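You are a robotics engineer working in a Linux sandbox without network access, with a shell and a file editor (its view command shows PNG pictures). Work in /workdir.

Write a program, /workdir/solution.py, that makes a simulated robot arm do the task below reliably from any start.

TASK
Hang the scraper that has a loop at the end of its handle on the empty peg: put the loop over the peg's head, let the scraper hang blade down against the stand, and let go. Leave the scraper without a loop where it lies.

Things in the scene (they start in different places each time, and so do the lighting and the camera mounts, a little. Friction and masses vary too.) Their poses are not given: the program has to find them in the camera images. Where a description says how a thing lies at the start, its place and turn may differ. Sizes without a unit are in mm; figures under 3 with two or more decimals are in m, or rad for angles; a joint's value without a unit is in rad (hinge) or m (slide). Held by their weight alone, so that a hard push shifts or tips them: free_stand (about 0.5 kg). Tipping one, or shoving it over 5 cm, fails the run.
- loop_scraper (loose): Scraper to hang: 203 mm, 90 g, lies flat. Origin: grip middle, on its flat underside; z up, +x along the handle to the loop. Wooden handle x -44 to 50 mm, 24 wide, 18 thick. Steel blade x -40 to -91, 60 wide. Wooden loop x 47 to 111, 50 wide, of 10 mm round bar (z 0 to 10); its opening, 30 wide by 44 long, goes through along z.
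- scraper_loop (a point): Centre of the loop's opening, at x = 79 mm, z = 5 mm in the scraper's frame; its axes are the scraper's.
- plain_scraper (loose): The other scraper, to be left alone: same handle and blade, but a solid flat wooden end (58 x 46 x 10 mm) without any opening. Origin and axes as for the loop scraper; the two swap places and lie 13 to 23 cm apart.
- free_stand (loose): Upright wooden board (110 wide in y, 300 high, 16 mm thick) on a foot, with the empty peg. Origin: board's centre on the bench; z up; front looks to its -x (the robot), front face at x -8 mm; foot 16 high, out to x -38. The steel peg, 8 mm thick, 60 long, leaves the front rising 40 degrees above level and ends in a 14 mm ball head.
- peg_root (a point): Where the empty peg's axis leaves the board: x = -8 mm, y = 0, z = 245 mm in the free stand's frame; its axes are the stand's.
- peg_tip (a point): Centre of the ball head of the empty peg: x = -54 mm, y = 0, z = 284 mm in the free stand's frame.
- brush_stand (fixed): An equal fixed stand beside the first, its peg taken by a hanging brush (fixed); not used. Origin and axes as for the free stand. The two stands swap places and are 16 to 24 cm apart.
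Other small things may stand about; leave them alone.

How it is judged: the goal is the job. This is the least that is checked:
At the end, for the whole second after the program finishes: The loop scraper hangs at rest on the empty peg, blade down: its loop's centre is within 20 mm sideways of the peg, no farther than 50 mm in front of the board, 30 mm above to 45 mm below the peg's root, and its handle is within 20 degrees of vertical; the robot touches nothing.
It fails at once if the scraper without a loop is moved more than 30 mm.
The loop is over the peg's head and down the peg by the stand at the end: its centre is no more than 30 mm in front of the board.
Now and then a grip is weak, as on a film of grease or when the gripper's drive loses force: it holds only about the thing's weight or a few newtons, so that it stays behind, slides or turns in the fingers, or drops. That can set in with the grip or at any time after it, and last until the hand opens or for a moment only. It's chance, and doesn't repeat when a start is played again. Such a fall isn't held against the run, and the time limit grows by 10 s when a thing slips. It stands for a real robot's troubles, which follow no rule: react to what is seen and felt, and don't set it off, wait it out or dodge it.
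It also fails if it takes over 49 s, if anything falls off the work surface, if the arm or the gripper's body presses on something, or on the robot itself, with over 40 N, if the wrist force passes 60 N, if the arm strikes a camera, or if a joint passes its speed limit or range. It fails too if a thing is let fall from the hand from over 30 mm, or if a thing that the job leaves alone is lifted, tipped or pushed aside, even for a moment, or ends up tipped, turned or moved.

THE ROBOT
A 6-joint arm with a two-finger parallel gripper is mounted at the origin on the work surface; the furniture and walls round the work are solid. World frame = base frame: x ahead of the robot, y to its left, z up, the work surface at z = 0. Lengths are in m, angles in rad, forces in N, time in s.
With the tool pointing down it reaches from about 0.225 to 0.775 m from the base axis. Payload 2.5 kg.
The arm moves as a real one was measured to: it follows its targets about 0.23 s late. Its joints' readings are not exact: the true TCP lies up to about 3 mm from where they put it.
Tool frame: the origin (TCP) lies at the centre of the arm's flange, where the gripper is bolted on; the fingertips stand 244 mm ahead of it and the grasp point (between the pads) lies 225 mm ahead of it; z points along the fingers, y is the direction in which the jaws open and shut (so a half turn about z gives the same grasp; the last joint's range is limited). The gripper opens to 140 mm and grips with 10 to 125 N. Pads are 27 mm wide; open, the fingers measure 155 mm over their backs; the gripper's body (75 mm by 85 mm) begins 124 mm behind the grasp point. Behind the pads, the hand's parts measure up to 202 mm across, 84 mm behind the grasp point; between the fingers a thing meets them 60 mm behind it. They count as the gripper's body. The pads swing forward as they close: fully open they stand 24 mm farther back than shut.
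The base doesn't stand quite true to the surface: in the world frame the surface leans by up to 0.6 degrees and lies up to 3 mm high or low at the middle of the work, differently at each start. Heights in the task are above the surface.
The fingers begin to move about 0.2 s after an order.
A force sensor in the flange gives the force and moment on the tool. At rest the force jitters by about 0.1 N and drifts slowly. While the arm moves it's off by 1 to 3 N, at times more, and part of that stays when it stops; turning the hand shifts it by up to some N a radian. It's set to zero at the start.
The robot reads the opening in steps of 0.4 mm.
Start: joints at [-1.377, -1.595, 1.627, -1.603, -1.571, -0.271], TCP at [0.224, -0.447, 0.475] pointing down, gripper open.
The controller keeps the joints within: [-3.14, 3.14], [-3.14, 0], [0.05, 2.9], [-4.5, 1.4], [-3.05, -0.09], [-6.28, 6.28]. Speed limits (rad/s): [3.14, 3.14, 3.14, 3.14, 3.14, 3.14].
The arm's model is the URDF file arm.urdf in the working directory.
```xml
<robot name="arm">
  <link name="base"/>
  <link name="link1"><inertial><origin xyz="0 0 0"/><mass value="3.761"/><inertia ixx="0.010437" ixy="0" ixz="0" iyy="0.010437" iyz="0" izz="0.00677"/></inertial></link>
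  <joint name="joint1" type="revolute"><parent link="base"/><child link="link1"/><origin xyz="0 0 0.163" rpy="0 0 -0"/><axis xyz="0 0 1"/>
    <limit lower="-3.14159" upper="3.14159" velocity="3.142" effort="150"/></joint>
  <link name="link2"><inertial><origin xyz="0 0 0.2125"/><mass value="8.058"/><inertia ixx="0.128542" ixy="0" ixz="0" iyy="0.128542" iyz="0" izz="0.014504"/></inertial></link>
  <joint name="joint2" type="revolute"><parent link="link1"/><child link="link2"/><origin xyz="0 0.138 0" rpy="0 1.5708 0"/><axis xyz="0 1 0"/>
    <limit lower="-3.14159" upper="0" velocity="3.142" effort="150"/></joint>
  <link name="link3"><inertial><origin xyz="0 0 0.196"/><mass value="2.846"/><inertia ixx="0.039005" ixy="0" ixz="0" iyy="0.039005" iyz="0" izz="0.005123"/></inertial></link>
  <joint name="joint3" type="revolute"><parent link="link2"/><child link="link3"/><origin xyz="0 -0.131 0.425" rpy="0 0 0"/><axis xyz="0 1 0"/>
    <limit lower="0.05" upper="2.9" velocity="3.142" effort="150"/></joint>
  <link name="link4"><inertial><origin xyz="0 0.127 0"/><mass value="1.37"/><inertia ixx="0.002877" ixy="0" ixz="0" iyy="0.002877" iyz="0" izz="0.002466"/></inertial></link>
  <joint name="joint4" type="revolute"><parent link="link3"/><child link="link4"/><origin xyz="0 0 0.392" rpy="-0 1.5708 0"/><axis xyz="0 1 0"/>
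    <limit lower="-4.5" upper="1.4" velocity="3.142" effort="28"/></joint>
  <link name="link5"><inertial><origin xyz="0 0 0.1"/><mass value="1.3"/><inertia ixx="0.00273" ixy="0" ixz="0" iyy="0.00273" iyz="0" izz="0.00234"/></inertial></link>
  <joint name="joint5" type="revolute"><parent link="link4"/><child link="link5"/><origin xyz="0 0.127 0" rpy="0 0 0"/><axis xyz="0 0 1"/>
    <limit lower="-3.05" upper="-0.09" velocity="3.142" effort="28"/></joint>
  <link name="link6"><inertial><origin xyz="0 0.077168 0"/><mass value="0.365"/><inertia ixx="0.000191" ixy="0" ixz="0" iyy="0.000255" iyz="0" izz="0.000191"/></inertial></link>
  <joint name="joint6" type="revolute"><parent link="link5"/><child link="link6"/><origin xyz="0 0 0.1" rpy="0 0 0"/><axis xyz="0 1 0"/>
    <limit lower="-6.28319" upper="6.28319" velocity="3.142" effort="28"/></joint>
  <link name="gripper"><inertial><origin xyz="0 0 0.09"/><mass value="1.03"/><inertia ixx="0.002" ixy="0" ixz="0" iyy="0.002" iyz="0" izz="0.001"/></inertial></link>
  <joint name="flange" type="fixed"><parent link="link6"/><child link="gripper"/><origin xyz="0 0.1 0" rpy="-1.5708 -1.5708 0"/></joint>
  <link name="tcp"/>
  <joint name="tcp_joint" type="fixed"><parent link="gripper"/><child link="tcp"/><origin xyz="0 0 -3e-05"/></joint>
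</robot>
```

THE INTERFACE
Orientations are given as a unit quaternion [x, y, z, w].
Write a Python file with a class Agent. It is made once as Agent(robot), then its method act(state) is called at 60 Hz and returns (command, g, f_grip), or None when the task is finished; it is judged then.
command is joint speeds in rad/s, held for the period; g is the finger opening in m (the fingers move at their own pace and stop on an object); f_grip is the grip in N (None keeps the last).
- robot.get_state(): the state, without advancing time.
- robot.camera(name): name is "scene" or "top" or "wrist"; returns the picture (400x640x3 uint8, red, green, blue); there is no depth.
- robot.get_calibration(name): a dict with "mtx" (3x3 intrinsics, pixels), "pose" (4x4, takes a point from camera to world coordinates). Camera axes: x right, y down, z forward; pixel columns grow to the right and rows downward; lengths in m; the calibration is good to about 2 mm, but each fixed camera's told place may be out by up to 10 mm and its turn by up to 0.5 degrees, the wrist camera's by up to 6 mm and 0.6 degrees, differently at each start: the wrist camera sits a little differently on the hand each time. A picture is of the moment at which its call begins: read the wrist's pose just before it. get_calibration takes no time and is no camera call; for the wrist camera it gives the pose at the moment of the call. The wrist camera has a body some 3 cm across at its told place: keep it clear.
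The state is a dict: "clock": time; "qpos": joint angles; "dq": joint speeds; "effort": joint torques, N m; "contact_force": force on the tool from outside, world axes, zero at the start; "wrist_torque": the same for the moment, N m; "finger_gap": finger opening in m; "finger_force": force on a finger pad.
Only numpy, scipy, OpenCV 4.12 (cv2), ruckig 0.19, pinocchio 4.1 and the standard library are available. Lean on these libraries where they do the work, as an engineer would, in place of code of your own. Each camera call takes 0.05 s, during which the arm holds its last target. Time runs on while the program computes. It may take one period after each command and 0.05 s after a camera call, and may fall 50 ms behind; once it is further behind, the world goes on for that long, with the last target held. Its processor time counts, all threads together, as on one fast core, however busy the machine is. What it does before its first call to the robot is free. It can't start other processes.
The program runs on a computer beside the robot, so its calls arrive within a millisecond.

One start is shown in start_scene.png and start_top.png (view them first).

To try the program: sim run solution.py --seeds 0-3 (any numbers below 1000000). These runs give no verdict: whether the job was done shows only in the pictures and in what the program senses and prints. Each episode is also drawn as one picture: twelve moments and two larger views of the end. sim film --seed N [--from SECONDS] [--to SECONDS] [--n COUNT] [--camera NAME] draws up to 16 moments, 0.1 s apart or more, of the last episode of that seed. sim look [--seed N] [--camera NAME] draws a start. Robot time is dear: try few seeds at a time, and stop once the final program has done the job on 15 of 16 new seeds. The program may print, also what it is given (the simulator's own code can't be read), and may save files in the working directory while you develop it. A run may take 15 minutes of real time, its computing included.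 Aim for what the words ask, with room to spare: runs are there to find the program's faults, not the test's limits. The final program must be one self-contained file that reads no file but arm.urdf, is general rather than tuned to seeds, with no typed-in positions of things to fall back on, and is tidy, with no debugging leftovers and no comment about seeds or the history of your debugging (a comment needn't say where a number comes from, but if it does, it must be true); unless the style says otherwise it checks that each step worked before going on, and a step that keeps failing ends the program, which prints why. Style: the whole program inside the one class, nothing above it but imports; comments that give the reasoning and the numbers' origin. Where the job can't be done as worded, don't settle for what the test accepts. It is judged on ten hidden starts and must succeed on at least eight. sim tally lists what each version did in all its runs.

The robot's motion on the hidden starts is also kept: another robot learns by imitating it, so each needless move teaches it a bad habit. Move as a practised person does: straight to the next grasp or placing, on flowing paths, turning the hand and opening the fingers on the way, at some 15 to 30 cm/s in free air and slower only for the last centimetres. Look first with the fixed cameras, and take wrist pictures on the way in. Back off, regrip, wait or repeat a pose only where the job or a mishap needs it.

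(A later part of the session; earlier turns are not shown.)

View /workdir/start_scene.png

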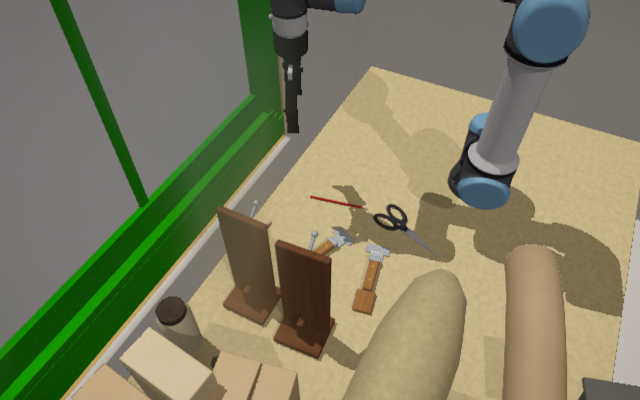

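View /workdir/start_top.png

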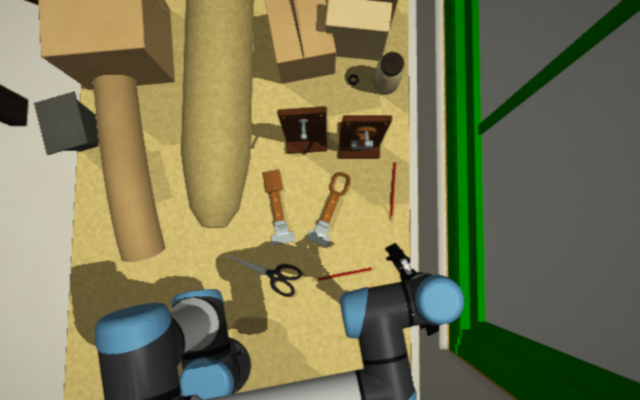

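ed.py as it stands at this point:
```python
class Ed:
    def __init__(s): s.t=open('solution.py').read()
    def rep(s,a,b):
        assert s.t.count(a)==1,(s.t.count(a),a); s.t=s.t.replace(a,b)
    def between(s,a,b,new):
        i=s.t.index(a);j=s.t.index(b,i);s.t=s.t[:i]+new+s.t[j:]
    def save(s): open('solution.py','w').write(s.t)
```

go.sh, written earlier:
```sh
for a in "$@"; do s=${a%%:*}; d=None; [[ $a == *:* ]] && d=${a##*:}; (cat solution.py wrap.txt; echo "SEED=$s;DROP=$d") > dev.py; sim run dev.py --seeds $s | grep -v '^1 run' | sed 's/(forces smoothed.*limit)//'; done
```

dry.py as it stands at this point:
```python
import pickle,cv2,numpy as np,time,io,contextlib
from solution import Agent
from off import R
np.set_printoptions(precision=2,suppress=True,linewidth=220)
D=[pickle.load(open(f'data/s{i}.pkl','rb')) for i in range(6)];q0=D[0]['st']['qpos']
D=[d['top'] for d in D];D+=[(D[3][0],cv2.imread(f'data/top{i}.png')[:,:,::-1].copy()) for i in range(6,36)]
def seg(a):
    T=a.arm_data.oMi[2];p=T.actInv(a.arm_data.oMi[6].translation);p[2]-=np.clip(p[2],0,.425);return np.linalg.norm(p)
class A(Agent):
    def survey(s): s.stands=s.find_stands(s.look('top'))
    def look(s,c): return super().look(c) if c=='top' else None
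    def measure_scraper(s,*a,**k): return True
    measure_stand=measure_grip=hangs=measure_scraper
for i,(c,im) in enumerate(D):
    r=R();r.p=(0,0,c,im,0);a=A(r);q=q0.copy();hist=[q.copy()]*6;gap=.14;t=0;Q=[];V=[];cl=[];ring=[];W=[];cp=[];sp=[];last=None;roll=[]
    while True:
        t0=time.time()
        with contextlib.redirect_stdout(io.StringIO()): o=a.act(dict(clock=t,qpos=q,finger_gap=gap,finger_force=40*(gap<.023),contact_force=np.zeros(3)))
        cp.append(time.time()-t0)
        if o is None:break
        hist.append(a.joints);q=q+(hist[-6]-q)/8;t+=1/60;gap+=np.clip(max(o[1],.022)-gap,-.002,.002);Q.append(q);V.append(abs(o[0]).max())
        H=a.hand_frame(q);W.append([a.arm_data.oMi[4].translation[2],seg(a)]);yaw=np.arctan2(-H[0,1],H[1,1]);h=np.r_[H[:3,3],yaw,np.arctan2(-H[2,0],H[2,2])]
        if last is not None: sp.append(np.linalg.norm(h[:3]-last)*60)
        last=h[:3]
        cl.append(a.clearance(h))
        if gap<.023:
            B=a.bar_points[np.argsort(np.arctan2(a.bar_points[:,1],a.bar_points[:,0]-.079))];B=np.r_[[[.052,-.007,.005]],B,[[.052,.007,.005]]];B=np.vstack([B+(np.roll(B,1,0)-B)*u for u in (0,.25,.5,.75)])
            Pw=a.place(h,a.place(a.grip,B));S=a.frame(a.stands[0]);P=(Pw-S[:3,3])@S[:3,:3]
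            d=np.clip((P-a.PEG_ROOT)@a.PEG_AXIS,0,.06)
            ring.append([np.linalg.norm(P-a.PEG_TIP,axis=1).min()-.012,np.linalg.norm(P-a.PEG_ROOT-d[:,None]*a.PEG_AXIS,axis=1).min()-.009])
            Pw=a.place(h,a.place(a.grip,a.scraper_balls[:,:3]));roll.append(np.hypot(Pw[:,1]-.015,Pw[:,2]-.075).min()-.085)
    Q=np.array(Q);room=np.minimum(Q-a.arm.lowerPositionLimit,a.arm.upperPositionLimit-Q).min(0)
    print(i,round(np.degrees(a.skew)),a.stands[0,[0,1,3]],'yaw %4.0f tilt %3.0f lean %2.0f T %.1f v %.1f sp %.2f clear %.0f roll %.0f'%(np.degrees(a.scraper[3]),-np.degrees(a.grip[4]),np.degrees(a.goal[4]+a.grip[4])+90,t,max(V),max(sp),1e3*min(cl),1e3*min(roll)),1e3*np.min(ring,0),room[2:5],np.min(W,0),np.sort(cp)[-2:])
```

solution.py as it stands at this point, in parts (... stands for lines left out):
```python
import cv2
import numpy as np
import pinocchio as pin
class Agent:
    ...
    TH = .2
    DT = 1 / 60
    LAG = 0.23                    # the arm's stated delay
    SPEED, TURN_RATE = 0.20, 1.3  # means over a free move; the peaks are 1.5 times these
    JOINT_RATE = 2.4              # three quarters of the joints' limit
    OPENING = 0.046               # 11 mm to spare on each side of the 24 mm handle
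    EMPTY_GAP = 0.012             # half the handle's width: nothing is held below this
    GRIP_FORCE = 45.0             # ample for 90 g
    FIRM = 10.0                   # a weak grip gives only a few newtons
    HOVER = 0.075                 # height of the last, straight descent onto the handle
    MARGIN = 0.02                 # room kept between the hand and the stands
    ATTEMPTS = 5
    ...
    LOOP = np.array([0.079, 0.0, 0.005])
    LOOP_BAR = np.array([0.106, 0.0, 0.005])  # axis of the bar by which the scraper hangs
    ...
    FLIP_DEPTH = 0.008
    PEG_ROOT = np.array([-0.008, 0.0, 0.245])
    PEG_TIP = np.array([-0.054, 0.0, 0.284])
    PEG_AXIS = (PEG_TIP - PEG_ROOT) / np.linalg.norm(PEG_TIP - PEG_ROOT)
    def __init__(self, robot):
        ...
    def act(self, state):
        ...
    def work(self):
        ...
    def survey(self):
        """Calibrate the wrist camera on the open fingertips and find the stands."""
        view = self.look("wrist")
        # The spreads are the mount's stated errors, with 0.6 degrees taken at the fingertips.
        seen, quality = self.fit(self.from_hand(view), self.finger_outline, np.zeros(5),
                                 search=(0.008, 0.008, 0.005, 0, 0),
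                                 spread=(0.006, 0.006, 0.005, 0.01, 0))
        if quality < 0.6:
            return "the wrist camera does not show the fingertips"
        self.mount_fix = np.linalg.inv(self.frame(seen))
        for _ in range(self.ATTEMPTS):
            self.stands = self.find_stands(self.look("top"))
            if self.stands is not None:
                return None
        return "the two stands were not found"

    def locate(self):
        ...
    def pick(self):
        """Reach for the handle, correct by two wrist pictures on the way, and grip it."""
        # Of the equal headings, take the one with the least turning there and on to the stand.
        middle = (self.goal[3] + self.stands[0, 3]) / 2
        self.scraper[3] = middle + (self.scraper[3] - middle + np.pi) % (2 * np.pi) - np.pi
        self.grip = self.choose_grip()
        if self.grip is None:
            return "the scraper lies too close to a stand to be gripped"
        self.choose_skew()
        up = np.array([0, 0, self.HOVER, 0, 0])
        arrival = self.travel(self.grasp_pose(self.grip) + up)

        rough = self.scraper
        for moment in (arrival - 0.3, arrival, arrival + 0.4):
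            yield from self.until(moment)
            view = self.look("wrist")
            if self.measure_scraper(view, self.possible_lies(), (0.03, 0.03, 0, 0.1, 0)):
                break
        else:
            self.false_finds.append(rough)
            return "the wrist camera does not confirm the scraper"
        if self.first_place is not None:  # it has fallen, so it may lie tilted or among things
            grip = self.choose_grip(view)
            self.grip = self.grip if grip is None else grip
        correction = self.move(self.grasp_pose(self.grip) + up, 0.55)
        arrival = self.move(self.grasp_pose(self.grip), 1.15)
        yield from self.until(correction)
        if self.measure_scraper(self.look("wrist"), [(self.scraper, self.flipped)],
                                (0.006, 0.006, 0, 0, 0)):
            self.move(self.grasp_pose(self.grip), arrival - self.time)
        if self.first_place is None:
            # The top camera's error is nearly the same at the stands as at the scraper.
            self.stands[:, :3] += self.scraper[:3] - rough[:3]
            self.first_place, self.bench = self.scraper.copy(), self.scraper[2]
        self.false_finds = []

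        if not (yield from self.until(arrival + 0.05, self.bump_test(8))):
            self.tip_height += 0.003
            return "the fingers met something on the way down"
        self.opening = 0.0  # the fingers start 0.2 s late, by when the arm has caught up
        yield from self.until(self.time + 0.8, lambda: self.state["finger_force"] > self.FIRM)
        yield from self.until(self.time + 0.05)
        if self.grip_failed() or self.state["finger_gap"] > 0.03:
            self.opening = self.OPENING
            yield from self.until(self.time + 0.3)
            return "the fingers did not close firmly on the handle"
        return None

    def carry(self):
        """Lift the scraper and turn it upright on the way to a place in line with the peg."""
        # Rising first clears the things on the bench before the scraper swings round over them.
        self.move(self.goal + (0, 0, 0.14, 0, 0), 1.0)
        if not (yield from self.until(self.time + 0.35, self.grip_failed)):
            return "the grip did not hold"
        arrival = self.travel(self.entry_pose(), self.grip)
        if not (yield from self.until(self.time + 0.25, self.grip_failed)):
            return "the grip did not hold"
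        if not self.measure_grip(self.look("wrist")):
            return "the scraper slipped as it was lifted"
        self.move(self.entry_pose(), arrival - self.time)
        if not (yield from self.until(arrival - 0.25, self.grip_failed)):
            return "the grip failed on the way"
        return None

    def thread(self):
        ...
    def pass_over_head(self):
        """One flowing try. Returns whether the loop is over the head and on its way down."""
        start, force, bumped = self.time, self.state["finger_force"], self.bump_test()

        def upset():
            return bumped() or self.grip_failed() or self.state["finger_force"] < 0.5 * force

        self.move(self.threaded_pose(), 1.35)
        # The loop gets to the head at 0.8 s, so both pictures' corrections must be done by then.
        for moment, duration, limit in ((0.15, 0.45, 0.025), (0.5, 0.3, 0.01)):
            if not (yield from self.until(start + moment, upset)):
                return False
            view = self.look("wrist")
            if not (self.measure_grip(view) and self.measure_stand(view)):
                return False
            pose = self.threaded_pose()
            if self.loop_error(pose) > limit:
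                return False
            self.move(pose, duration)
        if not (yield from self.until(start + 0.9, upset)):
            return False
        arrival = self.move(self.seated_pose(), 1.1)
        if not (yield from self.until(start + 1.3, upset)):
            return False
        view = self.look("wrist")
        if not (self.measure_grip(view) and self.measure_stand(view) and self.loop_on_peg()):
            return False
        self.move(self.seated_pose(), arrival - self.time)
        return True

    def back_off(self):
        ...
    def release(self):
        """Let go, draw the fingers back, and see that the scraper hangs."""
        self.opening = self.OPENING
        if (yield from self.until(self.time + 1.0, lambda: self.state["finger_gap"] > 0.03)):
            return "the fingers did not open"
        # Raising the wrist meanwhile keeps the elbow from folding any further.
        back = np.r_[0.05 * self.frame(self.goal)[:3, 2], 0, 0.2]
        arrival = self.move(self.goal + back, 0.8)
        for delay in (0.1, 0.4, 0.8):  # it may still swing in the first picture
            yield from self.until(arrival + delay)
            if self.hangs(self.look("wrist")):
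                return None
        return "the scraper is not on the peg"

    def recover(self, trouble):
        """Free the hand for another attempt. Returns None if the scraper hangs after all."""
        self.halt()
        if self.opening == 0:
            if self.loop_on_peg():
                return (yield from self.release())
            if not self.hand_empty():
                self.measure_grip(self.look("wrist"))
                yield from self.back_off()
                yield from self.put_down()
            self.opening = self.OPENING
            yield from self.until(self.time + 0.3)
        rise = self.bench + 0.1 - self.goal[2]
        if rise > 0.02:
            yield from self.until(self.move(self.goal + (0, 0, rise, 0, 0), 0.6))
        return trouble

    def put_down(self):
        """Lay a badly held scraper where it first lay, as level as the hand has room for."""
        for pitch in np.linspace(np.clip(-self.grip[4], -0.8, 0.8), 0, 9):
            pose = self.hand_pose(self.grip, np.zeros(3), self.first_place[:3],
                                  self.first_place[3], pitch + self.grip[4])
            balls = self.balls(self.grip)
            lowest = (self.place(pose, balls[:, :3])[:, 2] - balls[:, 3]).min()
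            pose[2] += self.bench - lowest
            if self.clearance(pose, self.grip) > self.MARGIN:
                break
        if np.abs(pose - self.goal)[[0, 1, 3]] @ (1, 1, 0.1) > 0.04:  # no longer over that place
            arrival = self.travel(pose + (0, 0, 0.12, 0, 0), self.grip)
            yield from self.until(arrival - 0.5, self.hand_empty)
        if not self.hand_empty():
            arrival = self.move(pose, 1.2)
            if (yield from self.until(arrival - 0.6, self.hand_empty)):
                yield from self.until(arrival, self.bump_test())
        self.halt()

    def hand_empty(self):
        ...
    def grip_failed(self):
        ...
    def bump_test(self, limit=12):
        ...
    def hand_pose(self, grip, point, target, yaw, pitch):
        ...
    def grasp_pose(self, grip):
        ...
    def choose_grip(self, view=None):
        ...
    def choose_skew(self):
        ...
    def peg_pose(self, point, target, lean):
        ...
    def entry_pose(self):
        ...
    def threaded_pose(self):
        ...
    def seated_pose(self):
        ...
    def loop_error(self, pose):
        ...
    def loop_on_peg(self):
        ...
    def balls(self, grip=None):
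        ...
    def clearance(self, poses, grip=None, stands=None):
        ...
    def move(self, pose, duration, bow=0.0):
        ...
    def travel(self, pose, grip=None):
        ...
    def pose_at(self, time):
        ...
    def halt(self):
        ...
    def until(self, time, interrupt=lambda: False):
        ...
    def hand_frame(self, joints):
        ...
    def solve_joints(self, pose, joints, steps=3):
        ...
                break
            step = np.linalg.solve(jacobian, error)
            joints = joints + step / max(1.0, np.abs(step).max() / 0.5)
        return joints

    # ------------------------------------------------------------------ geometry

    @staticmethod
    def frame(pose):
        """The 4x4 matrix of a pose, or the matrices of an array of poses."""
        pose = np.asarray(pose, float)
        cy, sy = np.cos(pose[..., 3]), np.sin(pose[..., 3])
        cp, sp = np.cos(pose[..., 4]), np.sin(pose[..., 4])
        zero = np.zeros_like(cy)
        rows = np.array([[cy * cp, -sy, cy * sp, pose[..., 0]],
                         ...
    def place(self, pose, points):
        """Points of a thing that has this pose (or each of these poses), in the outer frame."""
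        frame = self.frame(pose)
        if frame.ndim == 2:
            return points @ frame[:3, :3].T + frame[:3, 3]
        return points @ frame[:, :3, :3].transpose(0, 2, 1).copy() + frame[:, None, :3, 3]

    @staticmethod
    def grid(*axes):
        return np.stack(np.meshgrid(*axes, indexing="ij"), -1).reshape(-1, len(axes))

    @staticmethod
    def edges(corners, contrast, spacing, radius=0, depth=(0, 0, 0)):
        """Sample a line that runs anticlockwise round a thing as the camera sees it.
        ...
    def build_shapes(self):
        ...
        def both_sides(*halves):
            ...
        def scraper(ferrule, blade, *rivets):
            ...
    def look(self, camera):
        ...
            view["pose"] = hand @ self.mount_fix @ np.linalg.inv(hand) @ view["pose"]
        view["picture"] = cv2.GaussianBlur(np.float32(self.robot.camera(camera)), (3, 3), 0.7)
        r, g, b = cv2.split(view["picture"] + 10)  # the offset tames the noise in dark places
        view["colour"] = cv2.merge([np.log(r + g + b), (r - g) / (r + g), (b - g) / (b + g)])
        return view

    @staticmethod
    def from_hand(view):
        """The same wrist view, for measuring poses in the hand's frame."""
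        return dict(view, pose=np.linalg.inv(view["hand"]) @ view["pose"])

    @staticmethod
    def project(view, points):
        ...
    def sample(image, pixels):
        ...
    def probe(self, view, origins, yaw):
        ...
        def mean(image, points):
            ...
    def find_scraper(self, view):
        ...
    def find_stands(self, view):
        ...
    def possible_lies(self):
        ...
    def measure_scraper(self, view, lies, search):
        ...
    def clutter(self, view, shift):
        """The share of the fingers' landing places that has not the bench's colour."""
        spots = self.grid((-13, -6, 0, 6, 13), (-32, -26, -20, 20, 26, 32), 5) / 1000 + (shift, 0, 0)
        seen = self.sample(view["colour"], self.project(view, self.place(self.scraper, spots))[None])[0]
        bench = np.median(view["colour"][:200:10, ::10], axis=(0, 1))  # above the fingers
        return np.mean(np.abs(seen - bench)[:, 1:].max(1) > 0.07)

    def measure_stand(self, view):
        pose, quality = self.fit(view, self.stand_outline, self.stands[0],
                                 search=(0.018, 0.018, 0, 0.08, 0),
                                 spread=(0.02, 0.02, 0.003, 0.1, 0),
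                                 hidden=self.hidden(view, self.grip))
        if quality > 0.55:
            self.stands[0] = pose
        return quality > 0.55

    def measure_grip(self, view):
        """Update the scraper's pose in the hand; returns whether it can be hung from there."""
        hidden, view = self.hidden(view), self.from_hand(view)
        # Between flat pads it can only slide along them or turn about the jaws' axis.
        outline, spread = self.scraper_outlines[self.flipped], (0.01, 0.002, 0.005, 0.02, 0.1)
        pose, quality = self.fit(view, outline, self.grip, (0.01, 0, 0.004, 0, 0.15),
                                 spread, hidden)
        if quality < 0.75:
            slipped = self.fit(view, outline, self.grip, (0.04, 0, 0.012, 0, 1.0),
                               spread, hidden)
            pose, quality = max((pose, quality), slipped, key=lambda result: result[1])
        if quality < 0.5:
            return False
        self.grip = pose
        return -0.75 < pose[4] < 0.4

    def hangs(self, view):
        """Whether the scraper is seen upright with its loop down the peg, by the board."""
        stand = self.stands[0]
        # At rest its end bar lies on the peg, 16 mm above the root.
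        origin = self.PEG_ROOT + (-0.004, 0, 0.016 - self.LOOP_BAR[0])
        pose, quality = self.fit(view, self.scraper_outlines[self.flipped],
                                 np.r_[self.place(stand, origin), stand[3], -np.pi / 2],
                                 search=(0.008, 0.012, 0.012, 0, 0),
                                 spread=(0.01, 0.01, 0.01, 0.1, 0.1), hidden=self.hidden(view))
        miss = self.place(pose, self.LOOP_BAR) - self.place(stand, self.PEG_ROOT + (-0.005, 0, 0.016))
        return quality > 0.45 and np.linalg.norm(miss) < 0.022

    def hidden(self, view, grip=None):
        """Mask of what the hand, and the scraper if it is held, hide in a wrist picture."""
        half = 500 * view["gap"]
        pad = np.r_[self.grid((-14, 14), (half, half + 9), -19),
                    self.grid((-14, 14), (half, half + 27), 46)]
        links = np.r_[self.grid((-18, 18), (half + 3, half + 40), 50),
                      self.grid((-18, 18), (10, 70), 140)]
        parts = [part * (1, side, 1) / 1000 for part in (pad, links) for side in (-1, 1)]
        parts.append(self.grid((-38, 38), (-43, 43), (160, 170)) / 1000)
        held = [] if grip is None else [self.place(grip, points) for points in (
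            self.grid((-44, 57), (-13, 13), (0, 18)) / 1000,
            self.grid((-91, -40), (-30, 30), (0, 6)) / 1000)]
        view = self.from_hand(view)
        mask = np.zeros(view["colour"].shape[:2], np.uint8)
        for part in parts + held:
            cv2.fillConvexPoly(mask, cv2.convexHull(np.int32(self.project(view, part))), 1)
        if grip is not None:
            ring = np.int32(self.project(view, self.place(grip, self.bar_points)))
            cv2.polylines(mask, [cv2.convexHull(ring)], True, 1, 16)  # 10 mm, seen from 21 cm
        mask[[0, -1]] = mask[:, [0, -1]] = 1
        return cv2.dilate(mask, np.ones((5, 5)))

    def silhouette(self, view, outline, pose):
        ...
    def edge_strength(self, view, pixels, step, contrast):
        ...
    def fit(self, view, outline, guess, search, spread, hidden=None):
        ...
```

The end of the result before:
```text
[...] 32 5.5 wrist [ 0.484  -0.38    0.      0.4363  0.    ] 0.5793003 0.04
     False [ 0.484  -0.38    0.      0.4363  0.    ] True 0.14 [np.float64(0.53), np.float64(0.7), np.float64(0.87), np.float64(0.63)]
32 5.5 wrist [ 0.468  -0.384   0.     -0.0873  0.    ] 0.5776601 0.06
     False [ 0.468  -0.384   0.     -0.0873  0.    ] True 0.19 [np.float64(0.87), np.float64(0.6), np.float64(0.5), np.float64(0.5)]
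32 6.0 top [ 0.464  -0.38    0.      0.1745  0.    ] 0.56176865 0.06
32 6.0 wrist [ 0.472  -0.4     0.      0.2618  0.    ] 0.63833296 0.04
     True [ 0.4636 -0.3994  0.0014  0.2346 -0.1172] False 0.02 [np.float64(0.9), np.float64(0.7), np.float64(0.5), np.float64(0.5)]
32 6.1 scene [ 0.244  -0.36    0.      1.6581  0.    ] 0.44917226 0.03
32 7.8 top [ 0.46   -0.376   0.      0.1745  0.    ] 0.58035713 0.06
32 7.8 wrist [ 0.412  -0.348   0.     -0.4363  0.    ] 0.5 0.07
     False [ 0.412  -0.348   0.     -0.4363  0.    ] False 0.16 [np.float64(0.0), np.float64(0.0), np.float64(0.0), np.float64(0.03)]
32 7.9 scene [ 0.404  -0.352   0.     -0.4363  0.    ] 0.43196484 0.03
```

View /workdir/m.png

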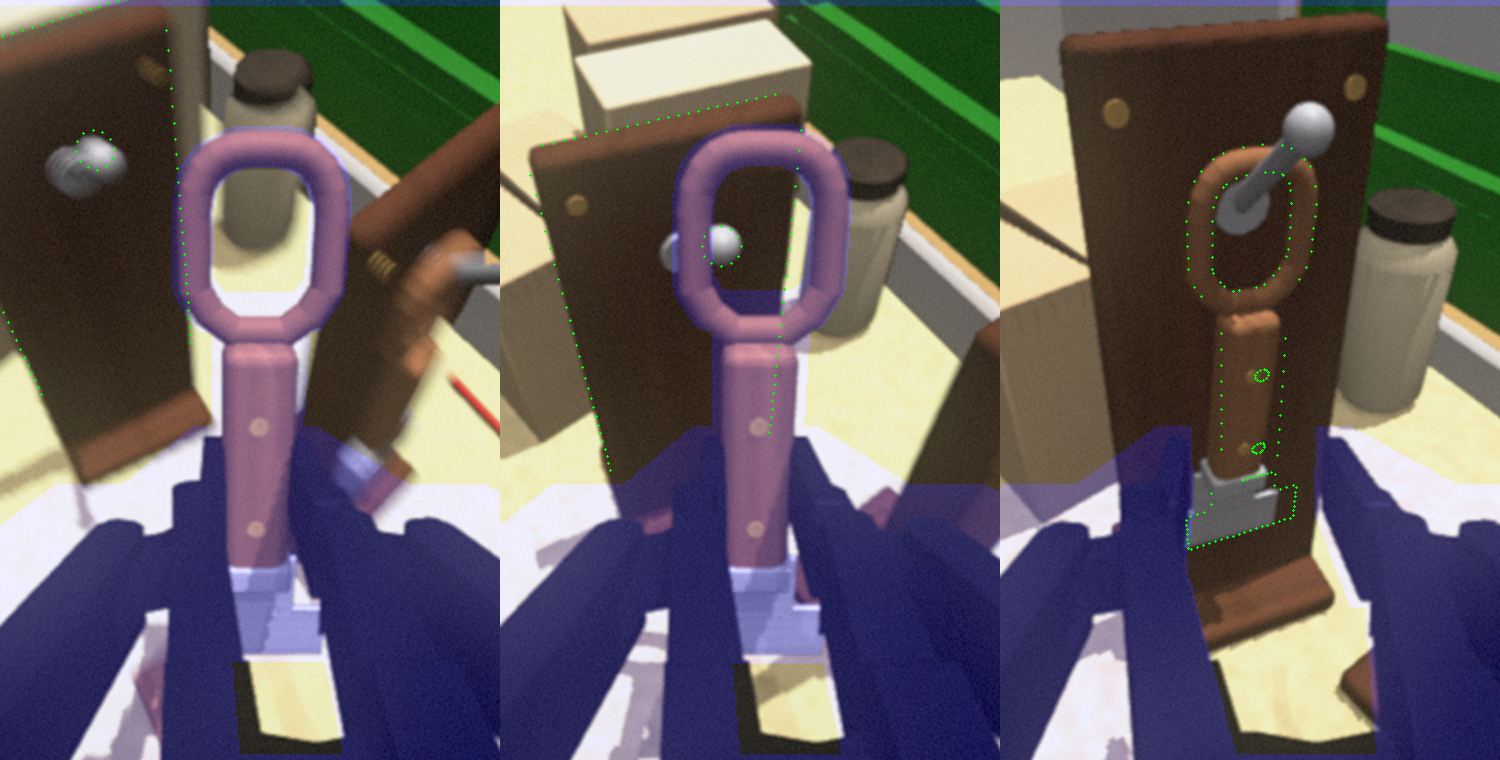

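```bash
cd /workdir; python3 - <<'E'
from ed import Ed
e=Ed()
e.rep("    TH = .2\n","");e.rep("self.TH","0.2")
e.between("        arrival = self.move(self.goal + back","    def recover",'''        yield from self.until(self.move(self.goal + back, 0.8) - 0.2)
        # Pictures a quarter of its 0.7 s swing apart cannot both miss a swing.
        blades = []
        for _ in range(40):
            blades.append(self.hanging_blade(self.look("wrist")))
            seen = [blade for blade in blades[-3:] if blade is not None]
            if len(seen) == 3 and np.ptp(seen) < 0.0015:
                break
            if len(blades) >= 6 and all(blade is None for blade in blades[-6:]):
                return "the scraper is not on the peg"
            yield from self.until(self.time + 0.12)
        else:
            print("The scraper still sways a little.")
        return None

''')
e.rep("Pictures a quarter of its 0.7 s swing apart cannot both miss a swing.","Three pictures, a quarter of its 0.7 s period apart, cannot all miss a swing.")
e.rep("and see that the scraper hangs.","and see that the scraper hangs at rest.")
e.between("    def hangs(self","    def hidden",'''    def hanging_blade(self, view):
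        """The blade's sideways place, or None unless the scraper hangs down the peg by the board."""
        stand = self.stands[0]
        # At rest its end bar lies on the peg, 16 mm above the root. Seen from that pose, a swing
        # along the board is a yaw.
        origin = self.PEG_ROOT + (-0.002 - self.flipped * self.FLIP_DEPTH, 0, 0.016 - self.LOOP_BAR[0])
        rest = self.frame(np.r_[self.place(stand, origin), stand[3], -np.pi / 2])
        pose, quality = self.fit(self.seen_from(rest, view), self.scraper_outlines[self.flipped],
                                 np.zeros(5), search=(0.01, 0.02, 0.004, 0.15, 0),
                                 spread=(0.01, 0.01, 0.005, 0.1, 0.05), hidden=self.hidden(view))
        if quality < 0.42 or np.linalg.norm(self.place(pose, self.LOOP_BAR) - self.LOOP_BAR) > 0.018:
            return None
        return self.place(pose, np.array([-0.091, 0, 0]))[1] - self.place(pose, self.LOOP_BAR)[1]

''')
e.between("    def from_hand","    @staticmethod\n    def project",'''    def seen_from(frame, view):
        """The same view, for measuring poses in another frame."""
        return dict(view, pose=np.linalg.inv(frame) @ view["pose"])

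''')
e.t=e.t.replace("self.from_hand(view)",'self.seen_from(view["hand"], view)')
e.between("        \"\"\"The share of the fingers' landing","    def measure_stand",'''        """The share of the fingers' landing places that is redder than the bench, as wood is."""
        spots = self.grid((-13, -6, 0, 6, 13), (-32, -26, -20, 20, 26, 32), 5) / 1000 + (shift, 0, 0)
        red = self.sample(view["colour"], self.project(view, self.place(self.scraper, spots))[None])
        return np.mean(red[0, :, 1] > np.median(view["colour"][::10, ::10, 1]) + 0.08)

''')
e.rep("""            yield from self.until(self.time + 0.3)
        rise =""","""            yield from self.until(self.time + 0.45)  # the fingers open, and what fell settles
            if self.hanging_blade(self.look("wrist")) is not None:
                return (yield from self.release())
        rise =""")
e.rep("""        arrival = self.travel(self.entry_pose(), self.grip)
        if not (yield""","""        if self.grip[4] > 0.2 and np.linalg.norm(self.scraper[:2] - self.first_place[:2]) > 0.03:
            # Tilted that far back, the hand could not bring the scraper near to upright.
            yield from self.until(self.time + 0.65, self.grip_failed)
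            return "it fell close to a stand and needs a new grip in the open"
        arrival = self.travel(self.entry_pose(), self.grip)
        if not (yield""")
e.rep("if self.clearance(pose, self.grip) > self.MARGIN:","if self.clearance(pose) > 0.005:")
e.rep("-0.75 < pose[4] < 0.4","-0.75 < pose[4] < 0.45  # else the hand would meet the peg, or the wrist the bench")
e.between("        # The loop gets to the head at 0.8","        if not (yield from self.until(start + 0.9",'''        # The loop gets to the head at 0.8 s, so both pictures' corrections must be done by then.
        # The first may be blurred by the motion; only the second has to show the stand.
        for moment, duration, limit, needed in ((0.2, 0.45, 0.025, False), (0.52, 0.3, 0.01, True)):
            if not (yield from self.until(start + moment, upset)):
                return False
            view = self.look("wrist")
            if not self.measure_grip(view) or (not self.measure_stand(view) and needed):
                return False
            pose = self.threaded_pose()
            if self.loop_error(pose) > limit:
                return False
            self.move(pose, duration)
''')
e.t=e.t.replace("quality > 0.55","quality > 0.65")
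e.save()
E
sed -i 's/a.from_hand(a.look(.wrist.))/(lambda v:a.seen_from(v["hand"],v))(a.look("wrist"))/' off.py t.py replay.py
sed -i 's/measure_stand=measure_grip=hangs=measure_scraper/measure_stand=measure_grip=measure_scraper\n    def hanging_blade(s,v): return 0./' dry.py
OMP_NUM_THREADS=1 python3 dry.py | awk '{print}' | cut -c1-170 | sed -n '1~3p'; bash go.sh 15 32:1.6 12:1.5 7:3.0
```

```text
0 0 [ 0.66 -0.22 -0.14] yaw -170 tilt  15 lean 13 T 9.2 v 1.8 sp 0.27 clear 15 roll 46 [7.66 4.14] [0.39 0.47 0.76] [0.17 0.25] [0.   0.21]
3 0 [ 0.63 -0.34  0.  ] yaw -170 tilt  15 lean 13 T 9.0 v 1.8 sp 0.26 clear 15 roll 144 [7.62 3.82] [0.62 0.94 0.38] [0.19 0.33] [0.  0.2]
6 0 [ 0.6  -0.22 -0.07] yaw -110 tilt  15 lean 13 T 8.2 v 1.6 sp 0.26 clear 15 roll 122 [7.47 3.95] [0.29 0.55 0.53] [0.18 0.23] [0.   0.13]
9 0 [ 0.59 -0.35  0.07] yaw -190 tilt  15 lean 13 T 9.5 v 2.0 sp 0.27 clear 15 roll 101 [7.6  3.75] [0.61 1.29 0.27] [0.21 0.36] [0.   0.19]
12 0 [ 0.59 -0.37 -0.14] yaw -115 tilt  15 lean 13 T 8.7 v 1.9 sp 0.27 clear 15 roll 21 [7.59 3.87] [0.53 0.79 0.44] [0.18 0.3 ] [0.   0.15]
15 -21 [ 0.65 -0.23 -0.14] yaw -105 tilt  15 lean 14 T 7.6 v 1.2 sp 0.27 clear 13 roll 113 [6.99 3.46] [0.41 0.4  1.31] [0.18 0.25] [0.   0.12]
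18 0 [ 0.59 -0.38 -0.14] yaw -195 tilt  15 lean 13 T 9.3 v 2.0 sp 0.25 clear 15 roll 132 [7.6  4.08] [0.54 0.81 0.43] [0.19 0.31] [0.   0.18]
21 0 [ 0.63 -0.18 -0.21] yaw -165 tilt  15 lean 13 T 9.0 v 1.7 sp 0.27 clear 15 roll 36 [7.68 4.17] [0.29 0.35 0.91] [0.17 0.22] [0.   0.16]
24 0 [ 0.61 -0.37  0.  ] yaw  -15 tilt  10 lean 13 T 8.1 v 1.5 sp 0.28 clear 14 roll 15 [7.55 4.04] [0.6  0.8  0.27] [0.16 0.32] [0.   0.18]
27 0 [ 0.63 -0.34 -0.07] yaw    5 tilt  10 lean 13 T 7.7 v 1.4 sp 0.26 clear 14 roll 102 [7.55 4.07] [0.53 0.55 0.41] [0.15 0.29] [0.   0.16]
30 0 [ 0.64 -0.25  0.  ] yaw -190 tilt  15 lean 13 T 9.3 v 2.0 sp 0.25 clear 15 roll 129 [7.57 4.12] [0.45 0.7  0.48] [0.18 0.28] [0.   0.19]
33 0 [ 0.57 -0.35 -0.07] yaw  -50 tilt   0 lean 22 T 8.0 v 1.8 sp 0.27 clear 19 roll -5 [7.14 3.52] [0.4  0.65 0.22] [0.15 0.27] [0.   0.17]
seed 15: ran (9.88 s)
  peaks : {'wrist_N': 13.49, 'joint_speed': 0.38}
  printed:
    The scraper hangs on the peg.
seed 15 drawn, picture: /workdir/pics/film_18_15.png
seed 32: ran (16.91 s, 0.14 s of it while the program computed)
  peaks : {'wrist_N': 11.11, 'joint_speed': 0.5}
  printed:
    5.5 s: the scraper slipped at the peg
    The scraper hangs on the peg.
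seed 32 drawn, picture: /workdir/pics/film_19_32.png
seed 12: ran (16.07 s, 0.11 s of it while the program computed)
  peaks : {'wrist_N': 9.76, 'joint_speed': 0.57}
  printed:
    5.9 s: the grip failed on the way
    The scraper hangs on the peg.
seed 12 drawn, picture: /workdir/pics/film_20_12.png
seed 7: ran (16.78 s, 0.05 s of it while the program computed)
  peaks : {'wrist_N': 8.04, 'joint_speed': 0.65}
  printed:
    7.3 s: the scraper slipped at the peg
    The scraper hangs on the peg.
seed 7 drawn, picture: /workdir/pics/film_21_7.png
```

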